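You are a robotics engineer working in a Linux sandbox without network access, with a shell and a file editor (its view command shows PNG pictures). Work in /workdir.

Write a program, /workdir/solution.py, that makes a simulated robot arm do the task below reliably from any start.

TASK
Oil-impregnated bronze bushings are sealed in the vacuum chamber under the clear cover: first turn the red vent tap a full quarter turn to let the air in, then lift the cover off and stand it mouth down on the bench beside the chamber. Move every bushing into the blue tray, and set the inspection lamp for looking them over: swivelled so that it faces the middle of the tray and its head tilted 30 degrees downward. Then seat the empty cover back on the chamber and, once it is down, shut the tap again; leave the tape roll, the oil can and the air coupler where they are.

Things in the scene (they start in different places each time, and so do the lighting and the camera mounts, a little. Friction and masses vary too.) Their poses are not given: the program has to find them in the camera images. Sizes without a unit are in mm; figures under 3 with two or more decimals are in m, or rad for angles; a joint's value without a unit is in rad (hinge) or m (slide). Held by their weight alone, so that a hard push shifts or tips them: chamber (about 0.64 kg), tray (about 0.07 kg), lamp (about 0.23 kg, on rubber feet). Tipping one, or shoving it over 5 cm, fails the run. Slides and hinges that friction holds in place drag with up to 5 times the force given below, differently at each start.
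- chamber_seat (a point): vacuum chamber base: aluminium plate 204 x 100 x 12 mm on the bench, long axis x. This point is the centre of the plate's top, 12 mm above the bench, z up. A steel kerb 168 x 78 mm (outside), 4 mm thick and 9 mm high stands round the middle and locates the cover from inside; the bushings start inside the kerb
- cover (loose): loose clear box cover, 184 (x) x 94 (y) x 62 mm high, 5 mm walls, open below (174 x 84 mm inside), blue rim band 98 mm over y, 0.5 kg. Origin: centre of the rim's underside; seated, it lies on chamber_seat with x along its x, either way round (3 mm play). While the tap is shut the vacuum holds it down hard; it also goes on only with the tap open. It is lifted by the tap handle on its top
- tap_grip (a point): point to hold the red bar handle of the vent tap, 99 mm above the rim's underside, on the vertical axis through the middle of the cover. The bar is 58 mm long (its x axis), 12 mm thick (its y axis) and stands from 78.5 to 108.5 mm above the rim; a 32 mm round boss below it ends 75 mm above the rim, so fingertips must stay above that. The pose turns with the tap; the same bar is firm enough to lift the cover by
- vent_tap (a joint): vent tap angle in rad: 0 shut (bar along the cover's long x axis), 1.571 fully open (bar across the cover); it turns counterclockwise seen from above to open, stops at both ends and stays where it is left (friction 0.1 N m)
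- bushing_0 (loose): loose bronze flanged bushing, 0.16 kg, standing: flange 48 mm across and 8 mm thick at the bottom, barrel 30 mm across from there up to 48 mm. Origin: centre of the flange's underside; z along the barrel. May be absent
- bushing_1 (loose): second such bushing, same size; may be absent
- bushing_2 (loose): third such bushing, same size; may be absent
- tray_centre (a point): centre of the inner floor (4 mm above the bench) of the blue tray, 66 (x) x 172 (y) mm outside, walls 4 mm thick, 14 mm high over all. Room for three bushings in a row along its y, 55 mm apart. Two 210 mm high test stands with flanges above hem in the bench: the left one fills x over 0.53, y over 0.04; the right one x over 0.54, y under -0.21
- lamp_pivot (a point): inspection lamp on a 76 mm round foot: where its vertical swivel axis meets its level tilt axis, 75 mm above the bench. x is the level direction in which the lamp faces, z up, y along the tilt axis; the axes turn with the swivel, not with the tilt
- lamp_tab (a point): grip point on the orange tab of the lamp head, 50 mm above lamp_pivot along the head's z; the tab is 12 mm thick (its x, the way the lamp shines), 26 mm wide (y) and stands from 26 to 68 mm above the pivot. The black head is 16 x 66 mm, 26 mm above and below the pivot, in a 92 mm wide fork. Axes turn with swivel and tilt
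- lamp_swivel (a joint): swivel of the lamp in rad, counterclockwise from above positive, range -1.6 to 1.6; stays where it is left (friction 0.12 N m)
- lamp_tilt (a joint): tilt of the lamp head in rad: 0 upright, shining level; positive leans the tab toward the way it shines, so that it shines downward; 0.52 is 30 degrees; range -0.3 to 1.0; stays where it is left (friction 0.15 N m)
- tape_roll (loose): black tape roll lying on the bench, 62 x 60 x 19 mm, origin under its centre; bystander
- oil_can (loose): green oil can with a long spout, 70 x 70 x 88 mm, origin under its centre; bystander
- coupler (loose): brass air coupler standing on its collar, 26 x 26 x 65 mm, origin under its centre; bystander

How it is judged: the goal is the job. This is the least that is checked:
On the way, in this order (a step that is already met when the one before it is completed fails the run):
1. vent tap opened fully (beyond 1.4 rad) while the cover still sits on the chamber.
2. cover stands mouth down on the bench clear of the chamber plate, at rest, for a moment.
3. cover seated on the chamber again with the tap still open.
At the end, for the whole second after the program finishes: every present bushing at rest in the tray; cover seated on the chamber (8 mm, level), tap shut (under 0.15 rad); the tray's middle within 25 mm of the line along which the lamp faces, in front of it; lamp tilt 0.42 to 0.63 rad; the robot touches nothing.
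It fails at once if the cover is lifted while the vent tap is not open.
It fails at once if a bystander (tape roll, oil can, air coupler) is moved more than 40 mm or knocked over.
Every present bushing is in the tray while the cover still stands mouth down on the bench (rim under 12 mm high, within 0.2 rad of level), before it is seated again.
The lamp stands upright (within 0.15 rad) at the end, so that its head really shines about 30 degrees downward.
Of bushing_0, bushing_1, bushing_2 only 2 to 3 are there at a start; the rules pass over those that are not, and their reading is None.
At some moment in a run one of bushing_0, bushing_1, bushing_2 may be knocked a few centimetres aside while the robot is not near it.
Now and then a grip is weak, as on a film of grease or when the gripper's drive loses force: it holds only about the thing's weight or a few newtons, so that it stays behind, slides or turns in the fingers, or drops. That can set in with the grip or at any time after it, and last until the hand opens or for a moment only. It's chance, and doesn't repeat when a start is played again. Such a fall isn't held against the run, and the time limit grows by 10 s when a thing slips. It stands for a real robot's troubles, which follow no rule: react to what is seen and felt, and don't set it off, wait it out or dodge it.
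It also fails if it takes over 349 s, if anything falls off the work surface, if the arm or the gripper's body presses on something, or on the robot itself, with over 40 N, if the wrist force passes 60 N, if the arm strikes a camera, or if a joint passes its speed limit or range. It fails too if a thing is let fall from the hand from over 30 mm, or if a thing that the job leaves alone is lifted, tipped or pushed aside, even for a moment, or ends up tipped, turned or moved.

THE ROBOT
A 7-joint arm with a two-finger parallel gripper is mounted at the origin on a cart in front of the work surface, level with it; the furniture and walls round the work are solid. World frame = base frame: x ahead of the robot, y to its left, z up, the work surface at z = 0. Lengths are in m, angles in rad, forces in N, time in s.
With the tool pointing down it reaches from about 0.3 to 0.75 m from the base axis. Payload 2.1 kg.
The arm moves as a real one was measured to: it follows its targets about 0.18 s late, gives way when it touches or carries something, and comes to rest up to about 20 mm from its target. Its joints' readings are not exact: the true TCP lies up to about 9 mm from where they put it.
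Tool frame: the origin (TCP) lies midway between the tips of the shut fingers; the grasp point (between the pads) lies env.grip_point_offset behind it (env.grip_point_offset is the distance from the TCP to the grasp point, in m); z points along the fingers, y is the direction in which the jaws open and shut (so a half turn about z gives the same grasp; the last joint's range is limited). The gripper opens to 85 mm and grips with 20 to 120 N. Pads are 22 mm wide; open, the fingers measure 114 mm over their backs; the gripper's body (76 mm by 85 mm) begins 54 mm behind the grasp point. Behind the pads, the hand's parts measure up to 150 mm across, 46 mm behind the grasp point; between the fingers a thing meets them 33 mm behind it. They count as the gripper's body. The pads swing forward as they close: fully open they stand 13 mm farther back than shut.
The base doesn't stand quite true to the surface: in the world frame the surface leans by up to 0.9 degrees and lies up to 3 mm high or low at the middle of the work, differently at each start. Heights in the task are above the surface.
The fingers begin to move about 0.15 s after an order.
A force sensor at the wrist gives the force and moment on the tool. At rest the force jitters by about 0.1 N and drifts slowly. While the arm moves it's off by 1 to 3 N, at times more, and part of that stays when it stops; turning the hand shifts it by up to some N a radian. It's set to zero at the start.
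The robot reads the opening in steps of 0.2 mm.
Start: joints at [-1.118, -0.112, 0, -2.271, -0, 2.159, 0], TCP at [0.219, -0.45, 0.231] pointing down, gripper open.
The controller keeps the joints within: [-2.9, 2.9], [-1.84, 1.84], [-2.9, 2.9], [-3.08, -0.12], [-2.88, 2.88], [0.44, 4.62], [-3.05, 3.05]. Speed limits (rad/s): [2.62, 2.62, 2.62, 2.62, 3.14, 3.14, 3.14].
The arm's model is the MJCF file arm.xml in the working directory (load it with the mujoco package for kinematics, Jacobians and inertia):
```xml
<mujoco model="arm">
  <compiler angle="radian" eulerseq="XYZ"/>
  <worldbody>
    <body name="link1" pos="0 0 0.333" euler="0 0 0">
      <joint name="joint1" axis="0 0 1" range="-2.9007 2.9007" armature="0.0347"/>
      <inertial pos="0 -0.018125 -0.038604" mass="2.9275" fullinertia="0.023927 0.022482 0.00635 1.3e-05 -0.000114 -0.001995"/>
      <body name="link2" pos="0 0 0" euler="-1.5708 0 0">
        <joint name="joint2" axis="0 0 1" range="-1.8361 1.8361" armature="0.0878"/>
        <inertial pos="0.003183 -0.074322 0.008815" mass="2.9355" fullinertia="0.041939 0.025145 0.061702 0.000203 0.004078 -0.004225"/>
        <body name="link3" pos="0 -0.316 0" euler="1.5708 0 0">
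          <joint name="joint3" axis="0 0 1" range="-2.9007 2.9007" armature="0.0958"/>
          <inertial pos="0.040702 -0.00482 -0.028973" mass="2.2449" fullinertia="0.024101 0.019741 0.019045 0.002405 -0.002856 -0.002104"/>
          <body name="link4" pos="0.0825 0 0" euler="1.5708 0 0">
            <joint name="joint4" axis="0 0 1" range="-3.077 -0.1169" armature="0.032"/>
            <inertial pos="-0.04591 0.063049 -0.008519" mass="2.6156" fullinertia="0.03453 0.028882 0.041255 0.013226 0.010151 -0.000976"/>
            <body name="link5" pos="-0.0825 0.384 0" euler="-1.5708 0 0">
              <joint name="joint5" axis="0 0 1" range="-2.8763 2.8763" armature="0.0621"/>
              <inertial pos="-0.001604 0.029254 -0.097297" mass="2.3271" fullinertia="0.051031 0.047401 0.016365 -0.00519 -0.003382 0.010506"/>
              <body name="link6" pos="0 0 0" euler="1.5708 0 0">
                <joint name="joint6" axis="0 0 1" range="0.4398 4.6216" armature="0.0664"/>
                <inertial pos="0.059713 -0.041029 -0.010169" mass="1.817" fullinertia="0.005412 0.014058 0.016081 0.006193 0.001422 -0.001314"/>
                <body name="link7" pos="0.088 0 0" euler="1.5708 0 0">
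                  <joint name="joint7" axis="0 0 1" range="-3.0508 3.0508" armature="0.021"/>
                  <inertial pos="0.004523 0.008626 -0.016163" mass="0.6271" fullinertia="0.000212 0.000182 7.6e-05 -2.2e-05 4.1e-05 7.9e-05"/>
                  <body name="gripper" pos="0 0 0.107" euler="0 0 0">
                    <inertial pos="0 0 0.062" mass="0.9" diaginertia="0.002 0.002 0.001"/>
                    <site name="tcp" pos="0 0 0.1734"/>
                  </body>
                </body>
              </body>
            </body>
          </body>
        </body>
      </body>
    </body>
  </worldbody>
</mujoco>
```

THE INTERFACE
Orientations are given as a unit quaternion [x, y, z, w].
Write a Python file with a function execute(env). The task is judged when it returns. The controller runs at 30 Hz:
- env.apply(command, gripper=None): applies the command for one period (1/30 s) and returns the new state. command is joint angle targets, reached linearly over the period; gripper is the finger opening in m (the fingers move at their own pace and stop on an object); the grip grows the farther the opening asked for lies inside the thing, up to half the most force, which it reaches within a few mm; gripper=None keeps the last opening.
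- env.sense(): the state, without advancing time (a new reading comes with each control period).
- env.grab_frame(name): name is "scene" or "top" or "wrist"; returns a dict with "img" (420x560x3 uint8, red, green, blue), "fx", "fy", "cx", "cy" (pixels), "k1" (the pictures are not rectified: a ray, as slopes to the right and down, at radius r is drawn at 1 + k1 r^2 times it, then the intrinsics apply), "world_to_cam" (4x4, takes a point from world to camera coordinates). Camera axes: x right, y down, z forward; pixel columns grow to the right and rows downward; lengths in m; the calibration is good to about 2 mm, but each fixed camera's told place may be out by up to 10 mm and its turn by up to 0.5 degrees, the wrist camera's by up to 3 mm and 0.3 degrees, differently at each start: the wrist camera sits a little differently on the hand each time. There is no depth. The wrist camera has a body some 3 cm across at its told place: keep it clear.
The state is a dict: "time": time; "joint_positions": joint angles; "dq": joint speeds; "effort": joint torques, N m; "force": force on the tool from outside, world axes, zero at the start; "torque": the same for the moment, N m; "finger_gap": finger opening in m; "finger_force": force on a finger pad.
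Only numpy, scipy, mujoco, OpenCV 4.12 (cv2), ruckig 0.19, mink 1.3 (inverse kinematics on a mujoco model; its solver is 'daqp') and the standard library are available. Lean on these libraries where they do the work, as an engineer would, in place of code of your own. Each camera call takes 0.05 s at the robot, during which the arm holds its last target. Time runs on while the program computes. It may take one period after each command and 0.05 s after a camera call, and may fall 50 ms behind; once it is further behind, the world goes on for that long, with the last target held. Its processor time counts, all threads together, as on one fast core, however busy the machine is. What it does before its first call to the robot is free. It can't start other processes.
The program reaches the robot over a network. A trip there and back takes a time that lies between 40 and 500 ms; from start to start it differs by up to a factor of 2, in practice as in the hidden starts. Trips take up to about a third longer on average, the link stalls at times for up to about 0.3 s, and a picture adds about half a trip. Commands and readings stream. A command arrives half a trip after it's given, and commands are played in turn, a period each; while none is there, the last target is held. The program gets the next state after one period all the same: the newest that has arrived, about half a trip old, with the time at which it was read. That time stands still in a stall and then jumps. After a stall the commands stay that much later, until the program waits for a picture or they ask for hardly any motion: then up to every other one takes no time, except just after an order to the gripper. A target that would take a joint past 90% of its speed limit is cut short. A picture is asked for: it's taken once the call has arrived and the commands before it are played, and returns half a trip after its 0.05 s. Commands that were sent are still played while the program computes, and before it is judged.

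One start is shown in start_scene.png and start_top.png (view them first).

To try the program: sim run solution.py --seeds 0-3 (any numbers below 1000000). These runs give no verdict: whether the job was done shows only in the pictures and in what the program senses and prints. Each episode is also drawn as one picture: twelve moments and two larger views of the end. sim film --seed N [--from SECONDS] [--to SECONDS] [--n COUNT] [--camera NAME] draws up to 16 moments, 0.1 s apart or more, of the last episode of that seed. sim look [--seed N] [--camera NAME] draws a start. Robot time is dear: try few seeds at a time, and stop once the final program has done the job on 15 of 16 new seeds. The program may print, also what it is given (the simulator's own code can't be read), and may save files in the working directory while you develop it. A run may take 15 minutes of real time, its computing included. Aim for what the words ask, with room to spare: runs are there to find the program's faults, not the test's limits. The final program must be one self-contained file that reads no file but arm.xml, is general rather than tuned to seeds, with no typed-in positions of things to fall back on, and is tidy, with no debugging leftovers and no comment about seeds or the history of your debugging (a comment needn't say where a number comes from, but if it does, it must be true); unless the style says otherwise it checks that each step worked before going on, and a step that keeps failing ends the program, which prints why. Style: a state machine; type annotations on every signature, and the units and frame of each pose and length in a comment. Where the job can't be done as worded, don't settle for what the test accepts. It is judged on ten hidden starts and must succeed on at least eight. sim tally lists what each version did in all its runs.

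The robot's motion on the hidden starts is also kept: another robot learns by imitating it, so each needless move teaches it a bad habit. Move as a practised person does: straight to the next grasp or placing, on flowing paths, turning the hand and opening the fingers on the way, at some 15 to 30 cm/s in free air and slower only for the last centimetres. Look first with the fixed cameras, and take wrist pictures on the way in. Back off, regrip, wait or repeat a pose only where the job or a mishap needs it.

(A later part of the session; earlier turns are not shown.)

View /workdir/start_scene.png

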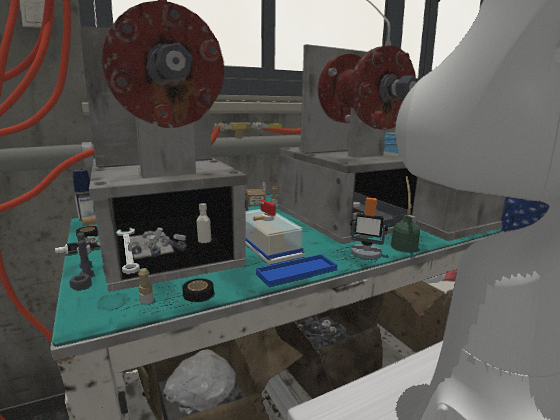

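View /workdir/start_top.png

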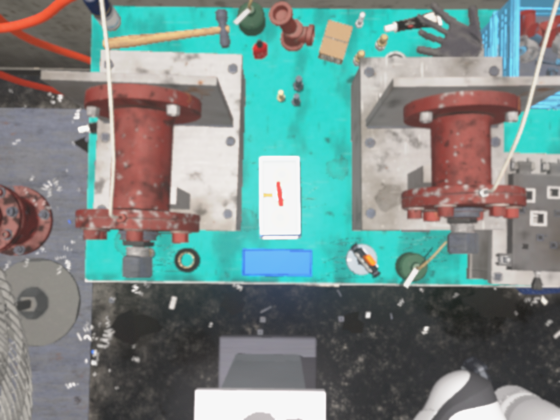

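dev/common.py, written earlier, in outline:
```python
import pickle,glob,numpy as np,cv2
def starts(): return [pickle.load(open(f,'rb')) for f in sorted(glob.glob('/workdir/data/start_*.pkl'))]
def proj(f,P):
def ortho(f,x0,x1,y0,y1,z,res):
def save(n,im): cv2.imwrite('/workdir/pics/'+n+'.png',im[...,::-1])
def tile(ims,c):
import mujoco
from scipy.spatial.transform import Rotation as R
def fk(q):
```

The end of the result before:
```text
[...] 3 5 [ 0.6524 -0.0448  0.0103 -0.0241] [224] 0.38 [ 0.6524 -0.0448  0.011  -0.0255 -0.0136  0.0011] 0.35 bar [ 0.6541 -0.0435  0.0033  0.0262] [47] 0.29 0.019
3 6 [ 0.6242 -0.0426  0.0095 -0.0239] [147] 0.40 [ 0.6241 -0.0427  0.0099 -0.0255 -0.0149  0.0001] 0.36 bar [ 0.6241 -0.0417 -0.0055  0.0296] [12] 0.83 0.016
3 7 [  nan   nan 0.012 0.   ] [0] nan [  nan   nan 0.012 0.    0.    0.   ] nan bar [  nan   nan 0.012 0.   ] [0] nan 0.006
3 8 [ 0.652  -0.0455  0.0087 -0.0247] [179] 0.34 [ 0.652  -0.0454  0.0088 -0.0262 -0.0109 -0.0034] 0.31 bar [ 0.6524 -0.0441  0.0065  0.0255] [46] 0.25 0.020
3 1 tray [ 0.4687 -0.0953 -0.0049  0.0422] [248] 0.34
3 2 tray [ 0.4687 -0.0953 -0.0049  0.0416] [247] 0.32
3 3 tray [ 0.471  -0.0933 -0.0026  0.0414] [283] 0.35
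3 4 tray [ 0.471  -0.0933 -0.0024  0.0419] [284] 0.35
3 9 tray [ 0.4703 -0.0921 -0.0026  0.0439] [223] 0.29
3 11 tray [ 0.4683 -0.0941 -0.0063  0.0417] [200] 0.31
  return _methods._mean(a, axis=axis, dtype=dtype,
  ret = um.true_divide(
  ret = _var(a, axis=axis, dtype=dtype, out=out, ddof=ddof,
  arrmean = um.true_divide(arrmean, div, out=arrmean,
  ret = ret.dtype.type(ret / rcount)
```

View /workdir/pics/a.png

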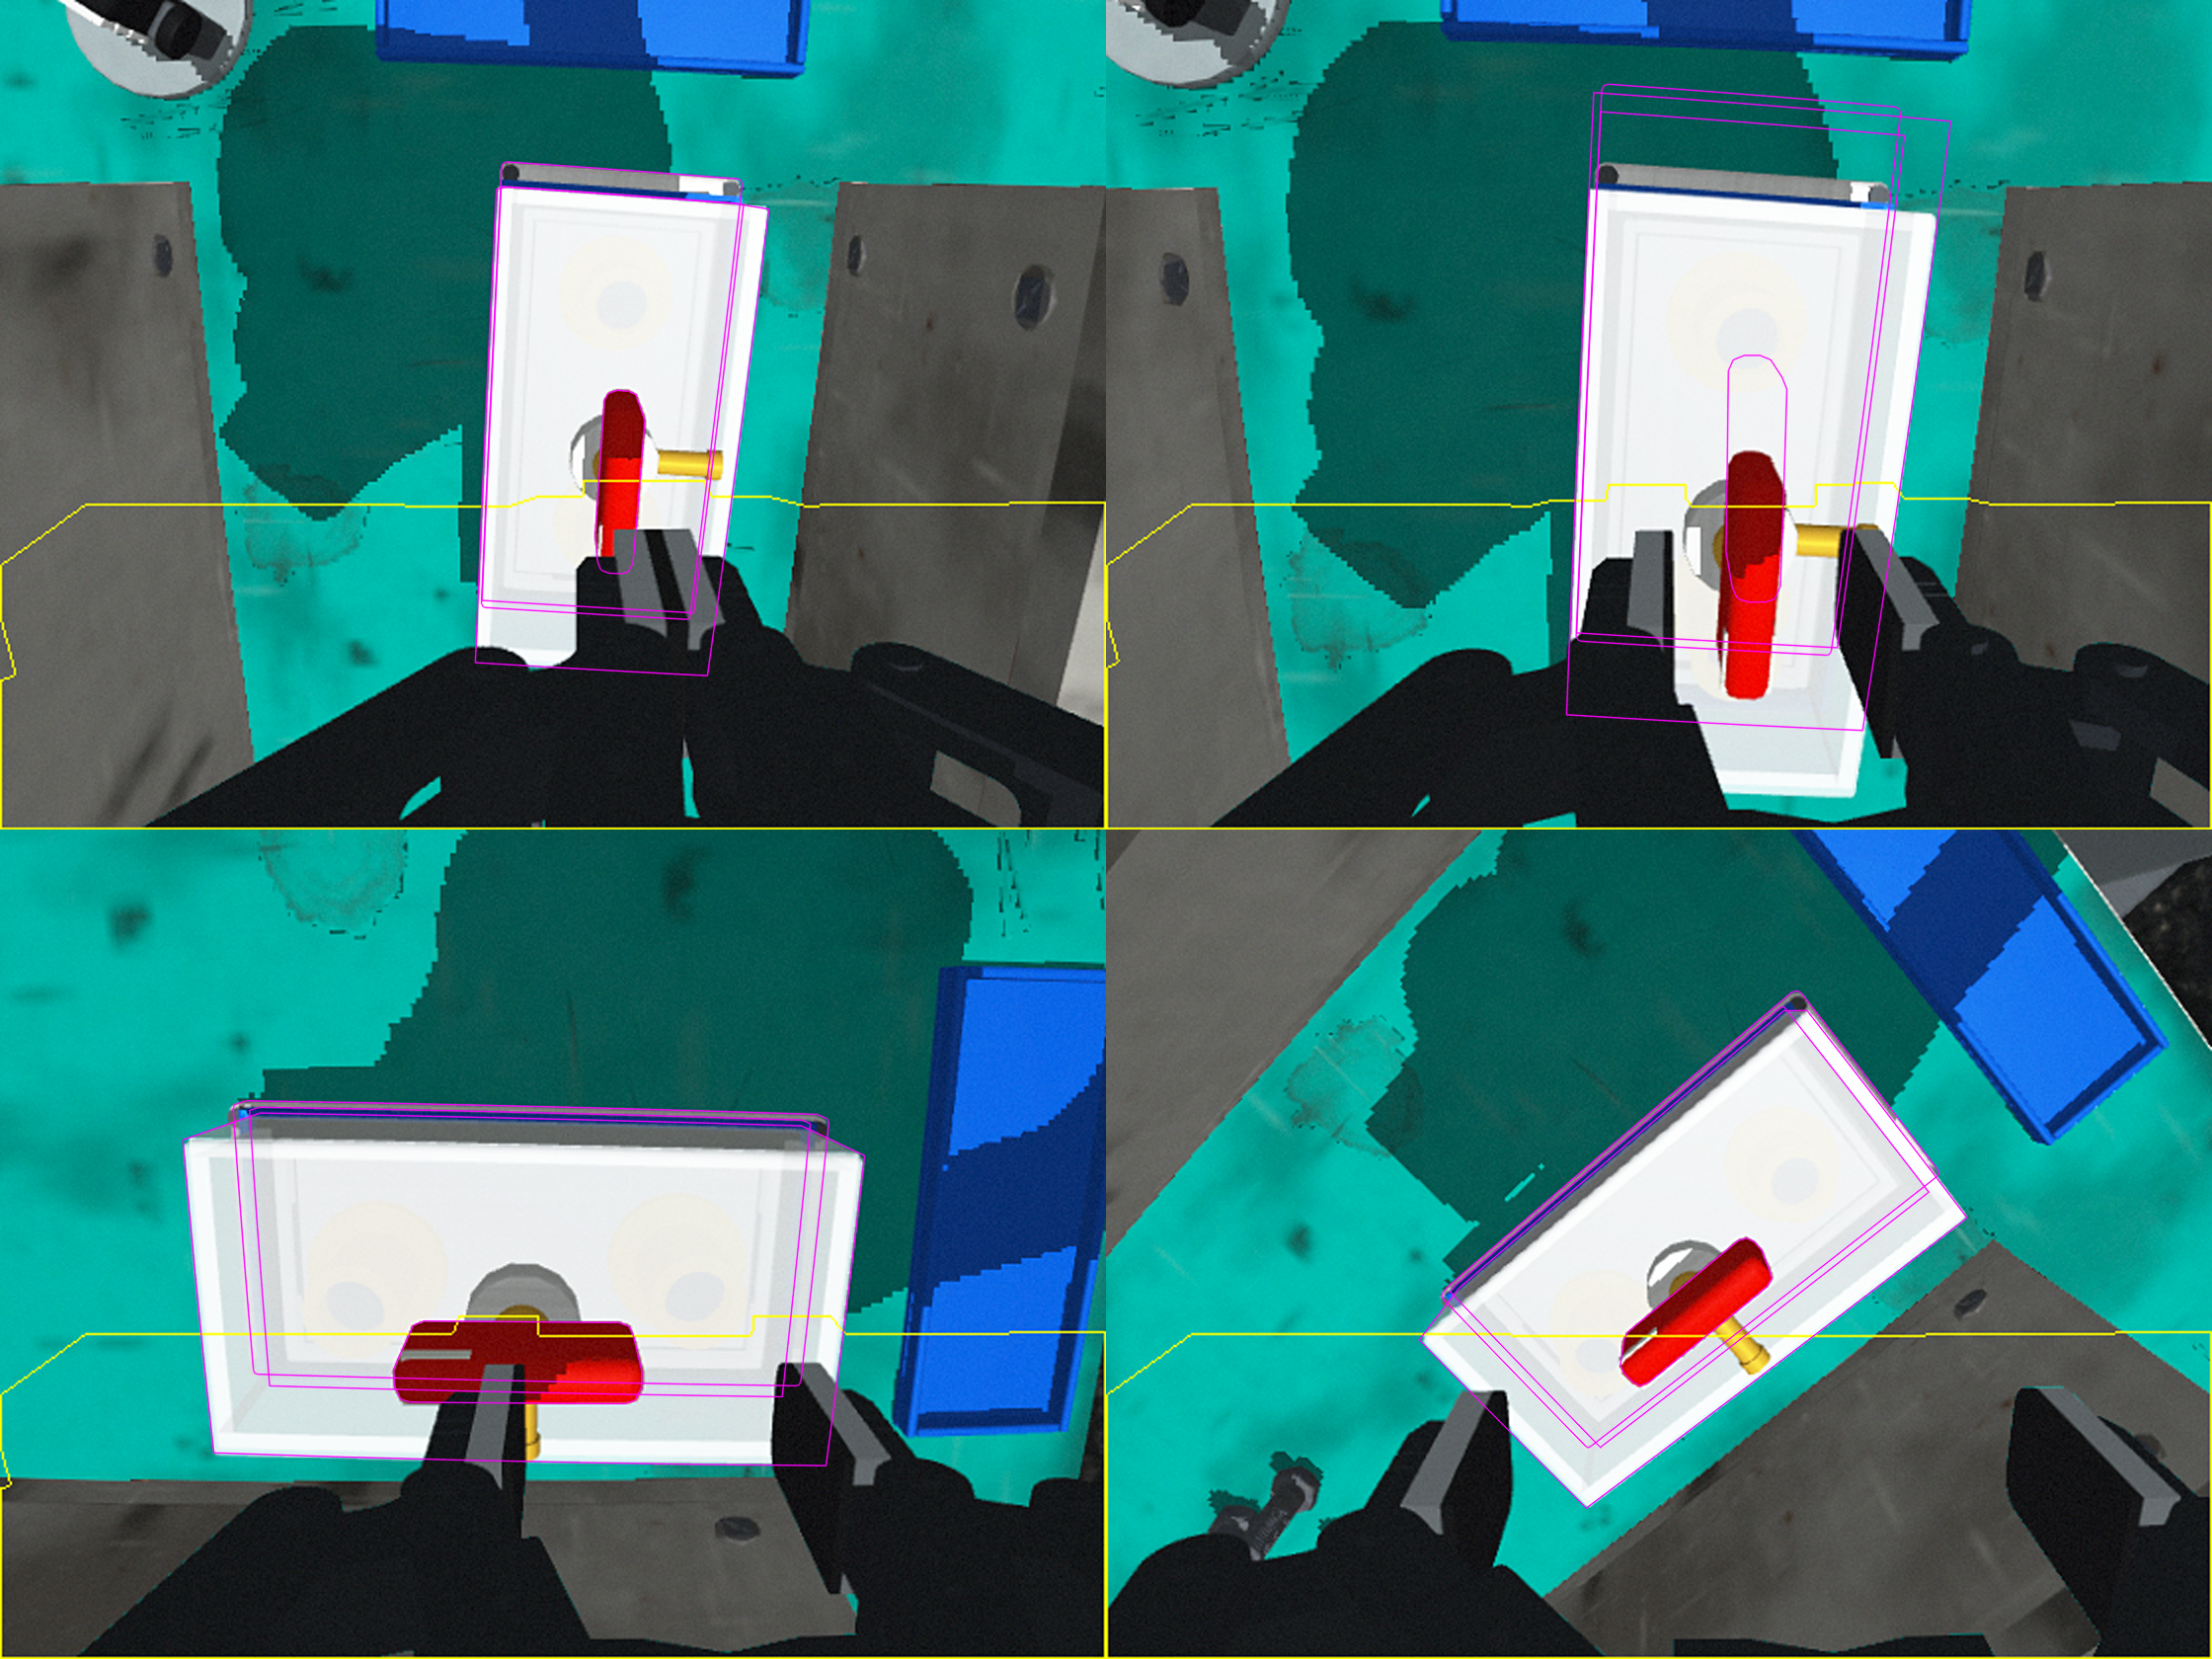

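```bash
cd /workdir; cat > dev/tour.py <<'E'
import pickle, time, numpy as np, mujoco, mink, ruckig
DT=1/30
def rotation(yaw,pitch=0.,roll=0.):
    cy,sy,cp,sp,cr,sr=np.cos(yaw),np.sin(yaw),np.cos(pitch),np.sin(pitch),np.cos(roll),np.sin(roll)
    return np.array([[cy*cp,cy*sp*sr-sy*cr,cy*sp*cr+sy*sr],[sy*cp,sy*sp*sr+cy*cr,sy*sp*cr-cy*sr],[-sp,cp*sr,cp*cr]])
DOWN=np.diag([1.,-1,-1])
KQ=np.diag([40,30,50,25,35,25,10.]);KX=np.diag([400.]*3+[15.]*3);DQ=np.diag([4,6,5,5,3,2,1.]);DX=np.diag([37.]*3+[2.]*3)
FC=np.array([.72,1.15,.65,1.0,.6,.55,.49]); BIAS=np.array([-.2,-.75,-.13,1.1,0,.06,-.04])
class Arm:
    def __init__(s,env):
        s.model=mujoco.MjModel.from_xml_path('arm.xml'); s.data=mujoco.MjData(s.model)
        s.cfg=mink.Configuration(s.model); s.task=mink.FrameTask('tcp','site',1.,.3); s.post=mink.PostureTask(s.model,np.eye(7)[2]*.1); s.post.set_target(np.zeros(7))
        s.env=env; s.state=env.sense(); s.q=s.state['joint_positions'].copy(); s.cfg.update(s.q); s.dq=np.zeros(7); s.fr=np.zeros(7); s.ref=s.pose(s.q); s.log=[]; s.g=None; s.on=0
    def pose(s,q):
        s.data.qpos[:]=q; mujoco.mj_kinematics(s.model,s.data); R=s.data.site_xmat[0].reshape(3,3)@DOWN
        return np.r_[s.data.site_xpos[0],np.arctan2(R[1,0],R[0,0]),-np.arcsin(R[2,0]),np.arctan2(R[2,1],R[2,2])]
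    def step(s,ref):
        s.ref=ref; s.task.set_target(mink.SE3.from_rotation_and_translation(mink.SO3.from_matrix(rotation(*ref[3:])@DOWN),ref[:3]))
        for _ in range(2): s.cfg.integrate_inplace(mink.solve_ik(s.cfg,[s.task,s.post],DT,'daqp',1e-8),DT)
        q=s.cfg.q.copy(); dq=(q-s.q)/DT; dd=(dq-s.dq)/DT
        s.fr=np.clip(s.fr+np.clip((q-s.q)/.0007,-.5,.5),-1,1); s.q=q; s.dq=dq
        d=s.data; d.qpos[:]=q; mujoco.mj_forward(s.model,d); J=np.zeros((6,7)); mujoco.mj_jacBody(s.model,d,J[:3],J[3:],s.model.body('gripper').id)
        M=np.zeros(7); mujoco.mj_mulM(s.model,d,M,dd); s.on=min(1,s.on+.1)
        b=BIAS.copy(); b[1]+=.036*d.qfrc_bias[1]
        tau=M*s.on+(DQ+J.T@DX@J)@dq+FC*s.fr+b*s.on
        u=q+np.linalg.solve(KQ+J.T@KX@J,tau)
        s.state=s.env.apply(u,s.g); s.log.append((u,q,ref.copy(),s.state))
    def travel(s,pts,speed=.25,blend=.03):
        legs=[];a=s.ref;t0=0
        for b in pts:
            b=np.array(b,float); L=max(np.linalg.norm((b-a)[:3]),.16*np.abs(b-a)[3:].max(),1e-4)
            i=ruckig.InputParameter(1); i.target_position=[L]; i.max_velocity=[speed]; i.max_acceleration=[.7]; i.max_jerk=[3.]
            tr=ruckig.Trajectory(1); ruckig.Ruckig(1).calculate(i,tr)
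            u=np.array([tr.at_time(min(t,tr.duration))[0][0] for t in np.arange(DT,tr.duration+DT,DT)])
            legs.append((t0,u/L,b-a)); t0+=max(int(np.searchsorted(u,L-blend)),len(u)//2); a=b
        n=max(t+len(u) for t,u,_ in legs); P=np.tile(s.ref,(n,1))
        for t,u,dl in legs: P[t:t+len(u)]+=u[:,None]*dl; P[t+len(u):]+=dl
        for p in P: s.step(p)
def execute(env):
    A=Arm(env); pics=[]
    def pic(n='wrist'):
        f=env.grab_frame(n); f['name']=n; f['i']=len(A.log); f['s']=env.sense(); pics.append(f)
    pic('top');pic('scene');A.g=.03
    A.travel([[.36,-.3,.26,-.5,0,0],[.55,-.1,.22,0,0,0]]);pic()
    for p in [[.64,-.06,.2,0,0,0],[.64,-.06,.145,0,0,0],[.64,-.06,.14,1.57,0,0],[.64,-.06,.14,1.57,.2,0],[.645,-.065,.14,1.57,.2,0],[.645,-.068,.135,1.57,.2,0],[.64,-.1,.22,1.57,0,0],[.64,-.06,.26,2.4,0,0],[.66,-.06,.28,.8,.3,0],[.62,-.06,.27,-1.2,0,0],[.62,-.07,.27,0,-.3,0],
              [.5,-.07,.22,0,0,.3],[.5,-.07,.22,0,0,-.4],[.48,-.07,.15,0,0,0],[.48,-.07,.13,.8,0,0],[.47,-.07,.1,.8,0,0],[.47,-.07,.2,1.57,0,0],[.48,-.24,.22,.8,0,0],[.48,-.24,.22,0,0,0],[.47,-.18,.2,0,0,-.52]]:
        A.travel([p]);pic()
    pickle.dump((A.log,pics),open('data/tour_%d.pkl'%int(time.time()*1000),'wb'))
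E
sim run dev/tour.py --seeds 0-0
cat > dev/v9.py <<'E'
from common import *
import sys
for k,f in enumerate(sorted(glob.glob('/workdir/data/tour*'))):
    log,pics=pickle.load(open(f,'rb'))
    for p in pics[2:]:
        l=log[p['i']-1]; T=fk(p['s']['joint_positions']); T0=fk(l[1])
        print(k,l[2],'mm',((T-T0)[:3,3]*1e3).round(1),'mrad',(R.from_matrix(T[:3,:3]@T0[:3,:3].T).as_rotvec()*1e3).round(0),((p['s']['joint_positions']-l[1])*1e3).round(0))
    qr=np.array([l[1] for l in log]);q=np.array([l[3]['joint_positions'] for l in log]); i=np.arange(len(q))/30
    pr=np.array([fk(x)[:3,3] for x in qr]);pm=np.array([fk(x)[:3,3] for x in q])
    e=np.array([(lambda D:D[np.argmin((D**2).sum(1))])(pm[n]-np.vstack([np.linspace(pr[max(a-1,0)],pr[a],8) for a in range(max(0,n-20),n+1)])) for n in range(len(q))])
    if k==0: plot('p0',[('xyz%d'%j,[(i,pr[:,j]),(i,pm[:,j])]) for j in range(3)]+[('cross',[(i,e*1e3)]),('u-q',[(i,np.array([l[0]-l[1] for l in log]))])],H=250)
E
cd dev; python v9.py
```

View /workdir/pics/p0.png

```text
seed 0: ran (32.84 s)
  peaks (forces smoothed over 0.04 s; joint_speed as a share of its limit): {'wrist_N': 3.62, 'joint_speed': 0.6}
seed 0 drawn, picture: /workdir/pics/film_21_0.png
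1 run
0 [ 0.55 -0.1   0.22  0.    0.    0.  ] mm [ 1.3  0.8 -0.3] mrad [-0. -1.  1.] [ 2.  3. -0.  3.  0.  1.  1.]
0 [ 0.64 -0.06  0.2   0.    0.    0.  ] mm [ 1.5  0.9 -0.2] mrad [-0. -1.  1.] [ 2.  4. -0.  5.  0.  0.  0.]
0 [ 0.64  -0.06   0.145  0.     0.     0.   ] mm [ 0.5  1.  -1.4] mrad [-0. -0.  1.] [ 2.  3. -0.  1.  0.  3.  0.]
0 [ 0.64 -0.06  0.14  1.57  0.    0.  ] mm [-0.7  1.3 -0. ] mrad [0. 3. 7.] [ 2. -0. -0.  0. -0. -3. -5.]
0 [ 0.64 -0.06  0.14  1.57  0.2   0.  ] mm [ -0.8 -22.8   0.3] mrad [  8.  -1. -19.] [-36.   1.  -3.   2.  12.   5. -26.]
0 [ 0.645 -0.065  0.14   1.57   0.2    0.   ] mm [ -2.2 -17.4  -1.6] mrad [  9.  -1. -14.] [-29.  -1.  -2.  -7.  10.  11. -20.]
0 [ 0.645 -0.068  0.135  1.57   0.2    0.   ] mm [ -1.8 -13.2  -0.4] mrad [  9.  -0. -11.] [-24.  -2.  -0.  -4.  11.   5. -19.]
0 [ 0.64 -0.1   0.22  1.57 -0.    0.  ] mm [-1.2  0.3  0.8] mrad [-1.  2.  2.] [ 1. -3. -0. -1. -1. -4. -1.]
0 [ 0.64 -0.06  0.26  2.4   0.    0.  ] mm [-1.1  0.7 -0.5] mrad [-1.  4.  7.] [ 1. -0.  0. -1. -1. -3. -5.]
0 [ 0.66 -0.06  0.28  0.8   0.3   0.  ] mm [ 1.2  0.4 -0.1] mrad [-2. -2. -5.] [ 1.  4. -0.  6. -1. -1.  6.]
0 [ 0.62 -0.06  0.27 -1.2  -0.    0.  ] mm [-0.5  1.4 -0.5] mrad [  2.   0. -10.] [ 1. -1.  0. -3.  2.  2. 11.]
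0 [ 0.62 -0.07  0.27  0.   -0.3   0.  ] mm [-0.4 -0.  -0.4] mrad [-4.  1.  8.] [ 1. -0. -0. -1. -2.  0. -7.]
0 [ 0.5  -0.07  0.22 -0.    0.    0.3 ] mm [-0.2 -0.2 -0.5] mrad [-3.  0.  3.] [ 1.  0. -0. -1. -3.  1. -0.]
0 [ 0.5  -0.07  0.22  0.    0.   -0.4 ] mm [ 0.7  1.7 -0.6] mrad [ 2. -3. -4.] [ 3.  2. -1.  1.  2.  2.  7.]
0 [ 0.48 -0.07  0.15  0.    0.    0.  ] mm [ 1.1  1.6 -2. ] mrad [2. 1. 5.] [-0.  7.  3.  2.  3.  3. -4.]
0 [ 0.48 -0.07  0.13  0.8   0.    0.  ] mm [ 0.5  1.1 -0. ] mrad [2. 1. 7.] [-1.  2.  3.  2.  3. -2. -8.]
0 [ 0.47 -0.07  0.1   0.8   0.    0.  ] mm [ 0.5  1.2 -1.1] mrad [2. 1. 4.] [-1.  4.  3.  2.  3.  0. -5.]
0 [ 0.47 -0.07  0.2   1.57  0.    0.  ] mm [-0.1  1.4 -0.2] mrad [2. 2. 7.] [-1.  1.  3.  1.  3. -3. -6.]
0 [ 0.48 -0.24  0.22  0.8   0.    0.  ] mm [ 0.9  1.2 -0.2] mrad [ 3.  0. -3.] [-1.  2.  3.  2.  3. -2.  3.]
0 [ 0.48 -0.24  0.22 -0.    0.    0.  ] mm [ 0.8  1.1 -0.2] mrad [ 3.  0. -6.] [-1.  2.  3.  2.  3. -2.  6.]
0 [ 0.47 -0.18  0.2   0.    0.   -0.52] mm [-0.2  2.3 -0.6] mrad [ 2. -5. -5.] [ 3. -2.  1. -4.  1.  2. 10.]
```

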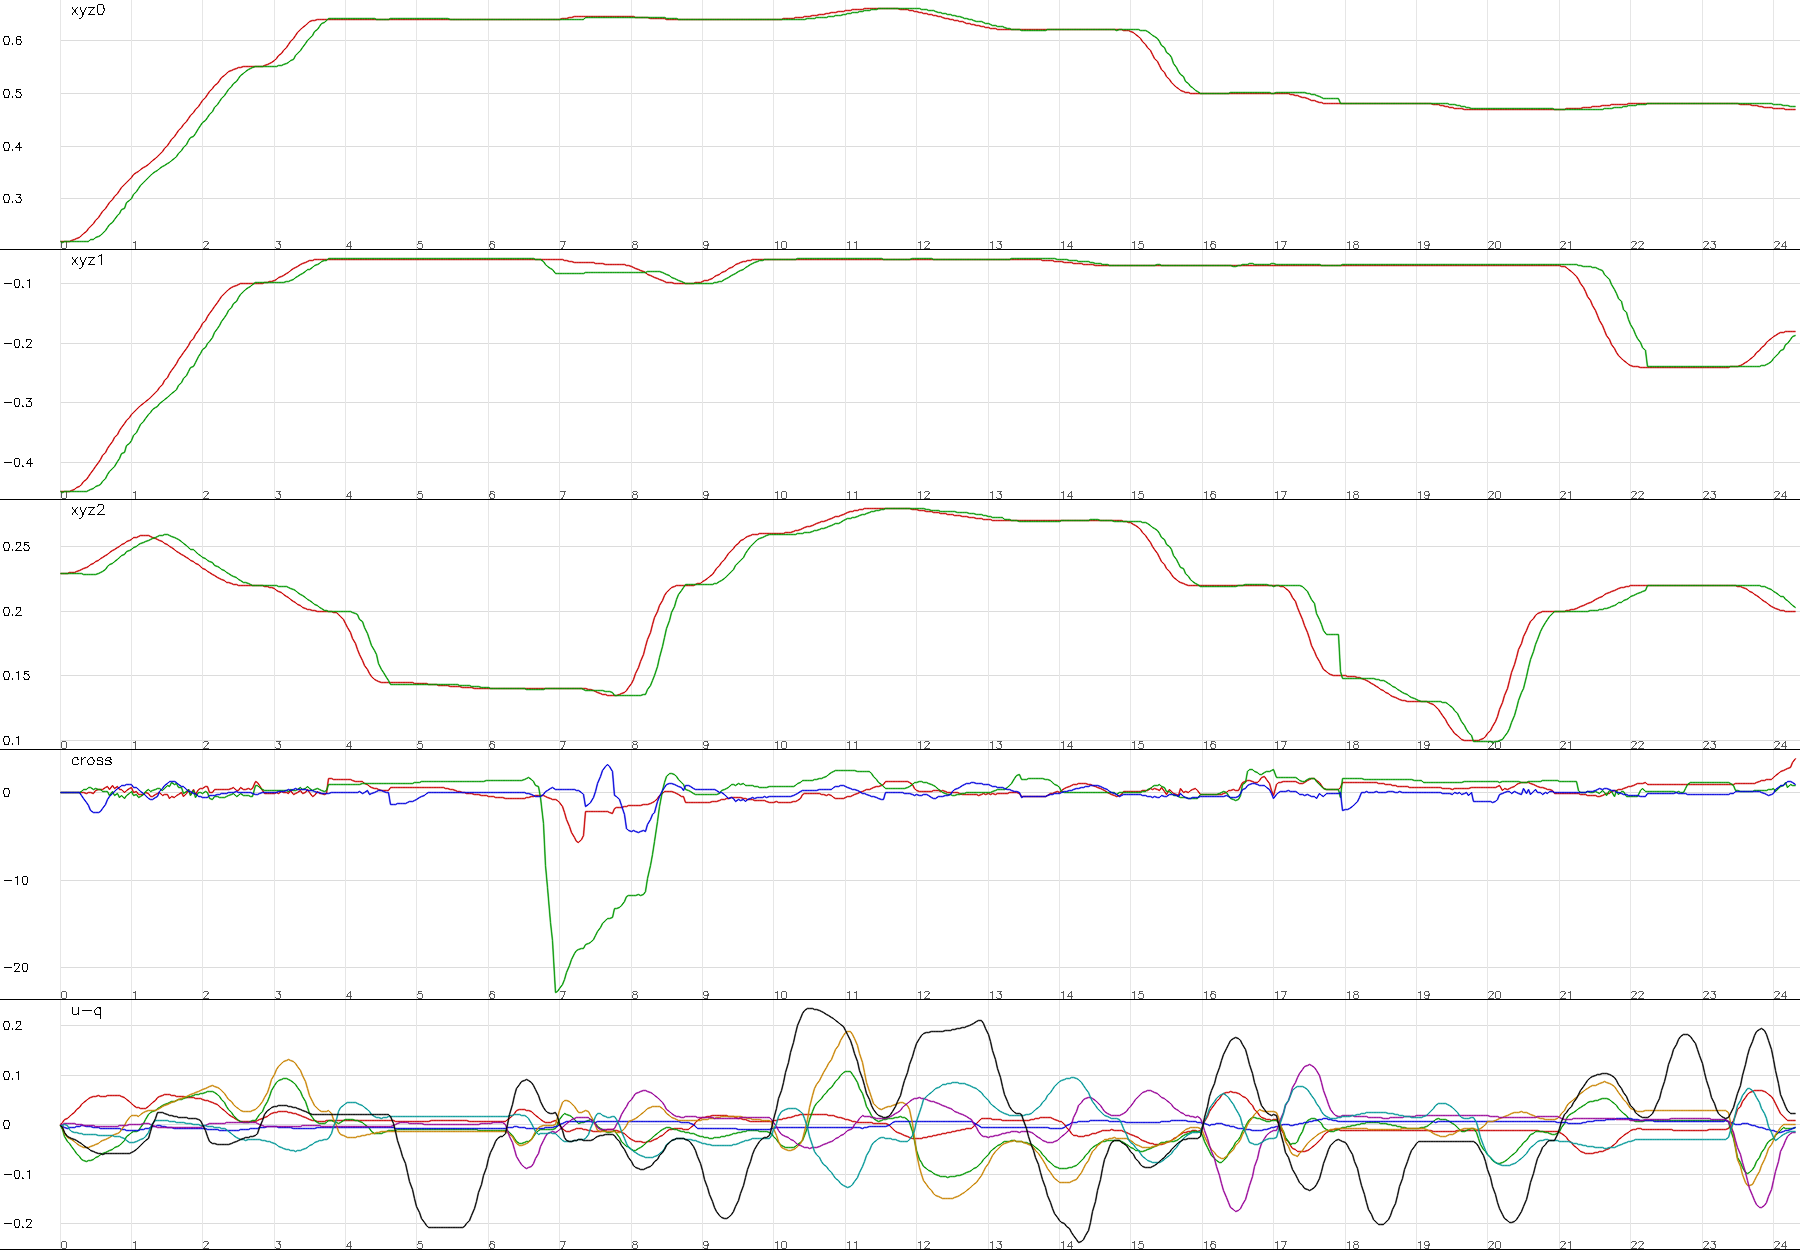

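```bash
cd /workdir; sim film --seed 0 --from 8.5 --to 11 --n 4; sim film --seed 0 --from 8.5 --to 11 --n 4 --camera top
```

```text
picture: /workdir/pics/part_0_0.png
picture: /workdir/pics/part_1_0.png
```

View /workdir/pics/part_0_0.png

View /workdir/pics/part_1_0.png

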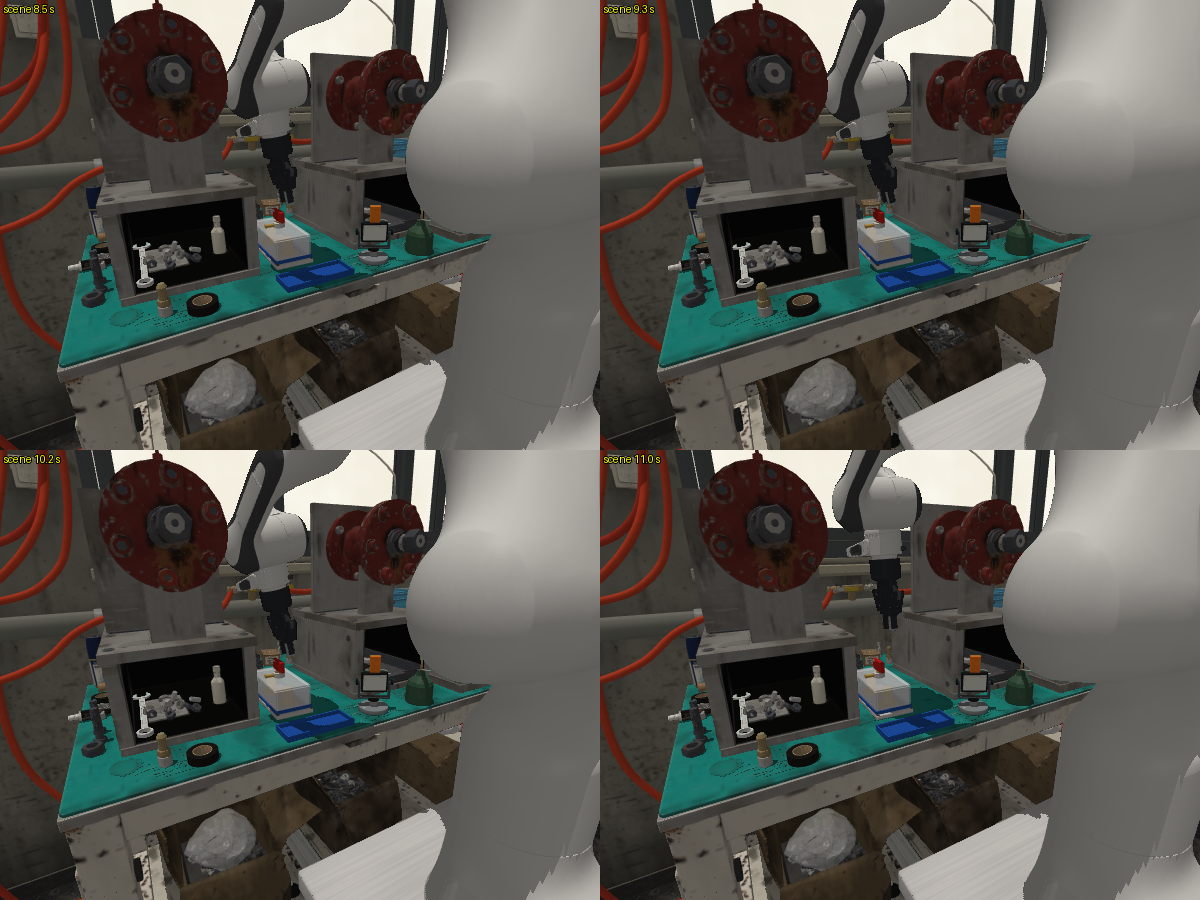

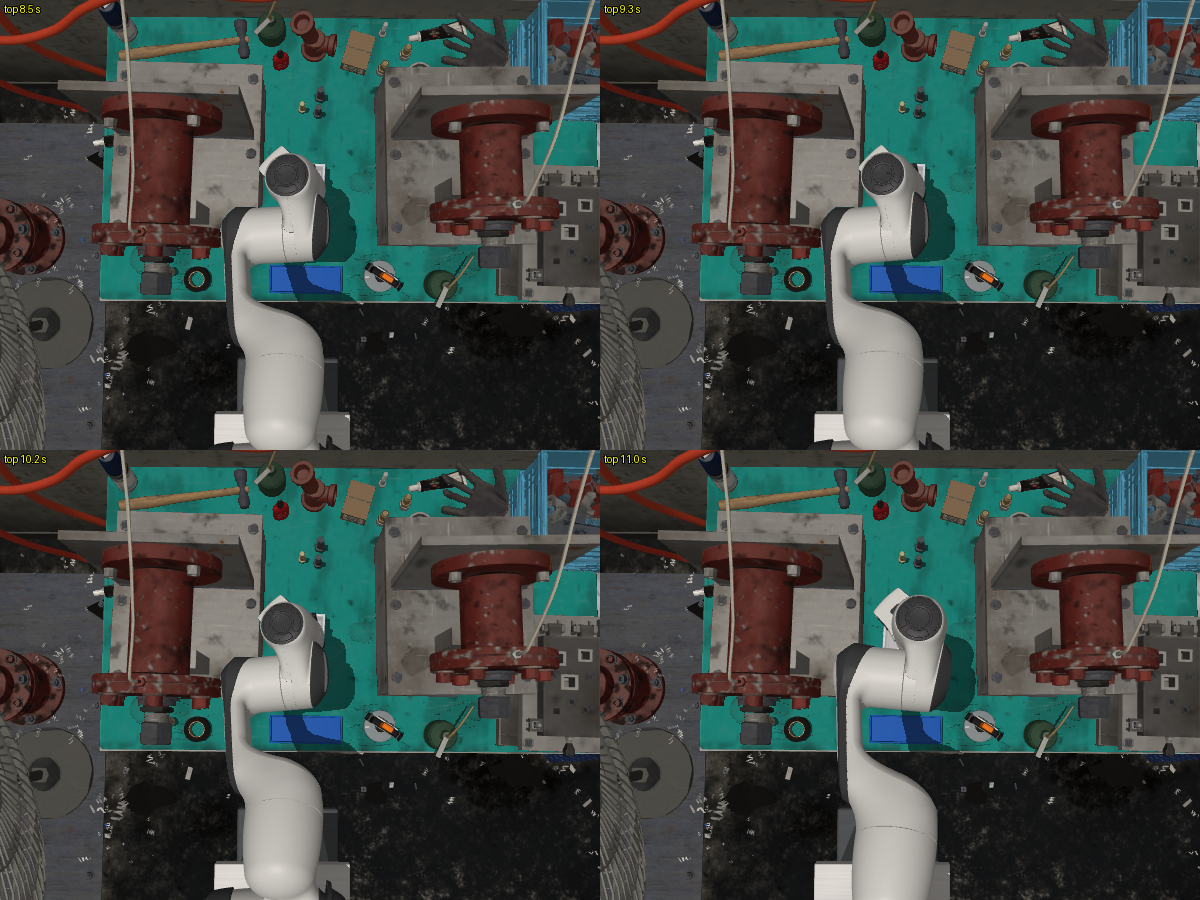

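```bash
cd /workdir; sed -i 's/\[.64,-.06,.14,1.57,.2,0\],\[.645,-.065,.14,1.57,.2,0\],\[.645,-.068,.135,1.57,.2,0\]/[.64,-.06,.18,1.57,-.2,0],[.64,-.16,.16,1.57,0,0],[.62,-.17,.26,0,0,0]/; s/s.post.set_target(np.zeros(7))/s.sw=0/; s/^        s.ref=ref; /        s.sw=min(1,s.sw+1\/75); s.post.set_target(np.eye(7)[2]*.45*s.sw**2*(3-2*s.sw)); s.ref=ref; /' dev/tour.py
python - <<'E'
import sys; sys.path.insert(0,'dev')
from tour import *
import tour
class E:
    def sense(s): return {'joint_positions':np.array([-1.118,-.108,0,-2.271,0,2.159,0])}
    def apply(s,u,g): return s.sense()
A=Arm(E())
for p in [[.55,-.1,.22,0,0,0],[.64,-.04,.1,0,0,0],[.64,-.04,.1,1.57,.07,0],[.64,-.16,.09,1.57,.07,0],[.47,0,.03,.8,0,0],[.47,-.21,.1,0,0,-.52],[.72,-.04,.03,.8,0,0]]:
    A.travel([p]); d=A.data; b=d.body('link6'); ax=b.xmat.reshape(3,3)[:,2]
    print(np.round(A.q,2),b.xpos.round(3),ax.round(2),(b.xpos-ax*.125).round(3))
E
```

```text
[-0.62  0.08  0.45 -2.08 -0.04  2.15 -0.15] [ 0.463 -0.087  0.5  ] [-0.15 -0.99  0.  ] [0.482 0.037 0.5  ]
[-0.47  0.51  0.45 -1.84 -0.28  2.29  0.12] [ 0.553 -0.05   0.38 ] [ 0.12 -0.99  0.  ] [0.538 0.074 0.38 ]
[-0.45  0.51  0.45 -1.84 -0.37  2.28 -1.37] [ 0.554 -0.038  0.381] [ 0.2  -0.98  0.07] [0.529 0.084 0.372]
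[-0.62  0.57  0.45 -1.78 -0.4   2.28 -1.54] [ 0.552 -0.143  0.37 ] [ 0.03 -1.    0.07] [ 0.548 -0.018  0.361]
[-0.48  0.24  0.45 -2.5  -0.24  2.7  -0.63] [ 0.383 -0.015  0.31 ] [ 0.17 -0.99  0.  ] [0.362 0.108 0.31 ]
[-0.71  0.15  0.45 -2.41 -0.97  2.44  0.53] [ 0.394 -0.109  0.365] [ 0.5  -0.75  0.43] [ 0.331 -0.015  0.312]
[-0.4   0.87  0.45 -1.44 -0.43  2.21 -0.63] [ 0.633 -0.055  0.31 ] [ 0.17 -0.99  0.  ] [0.612 0.069 0.31 ]
```

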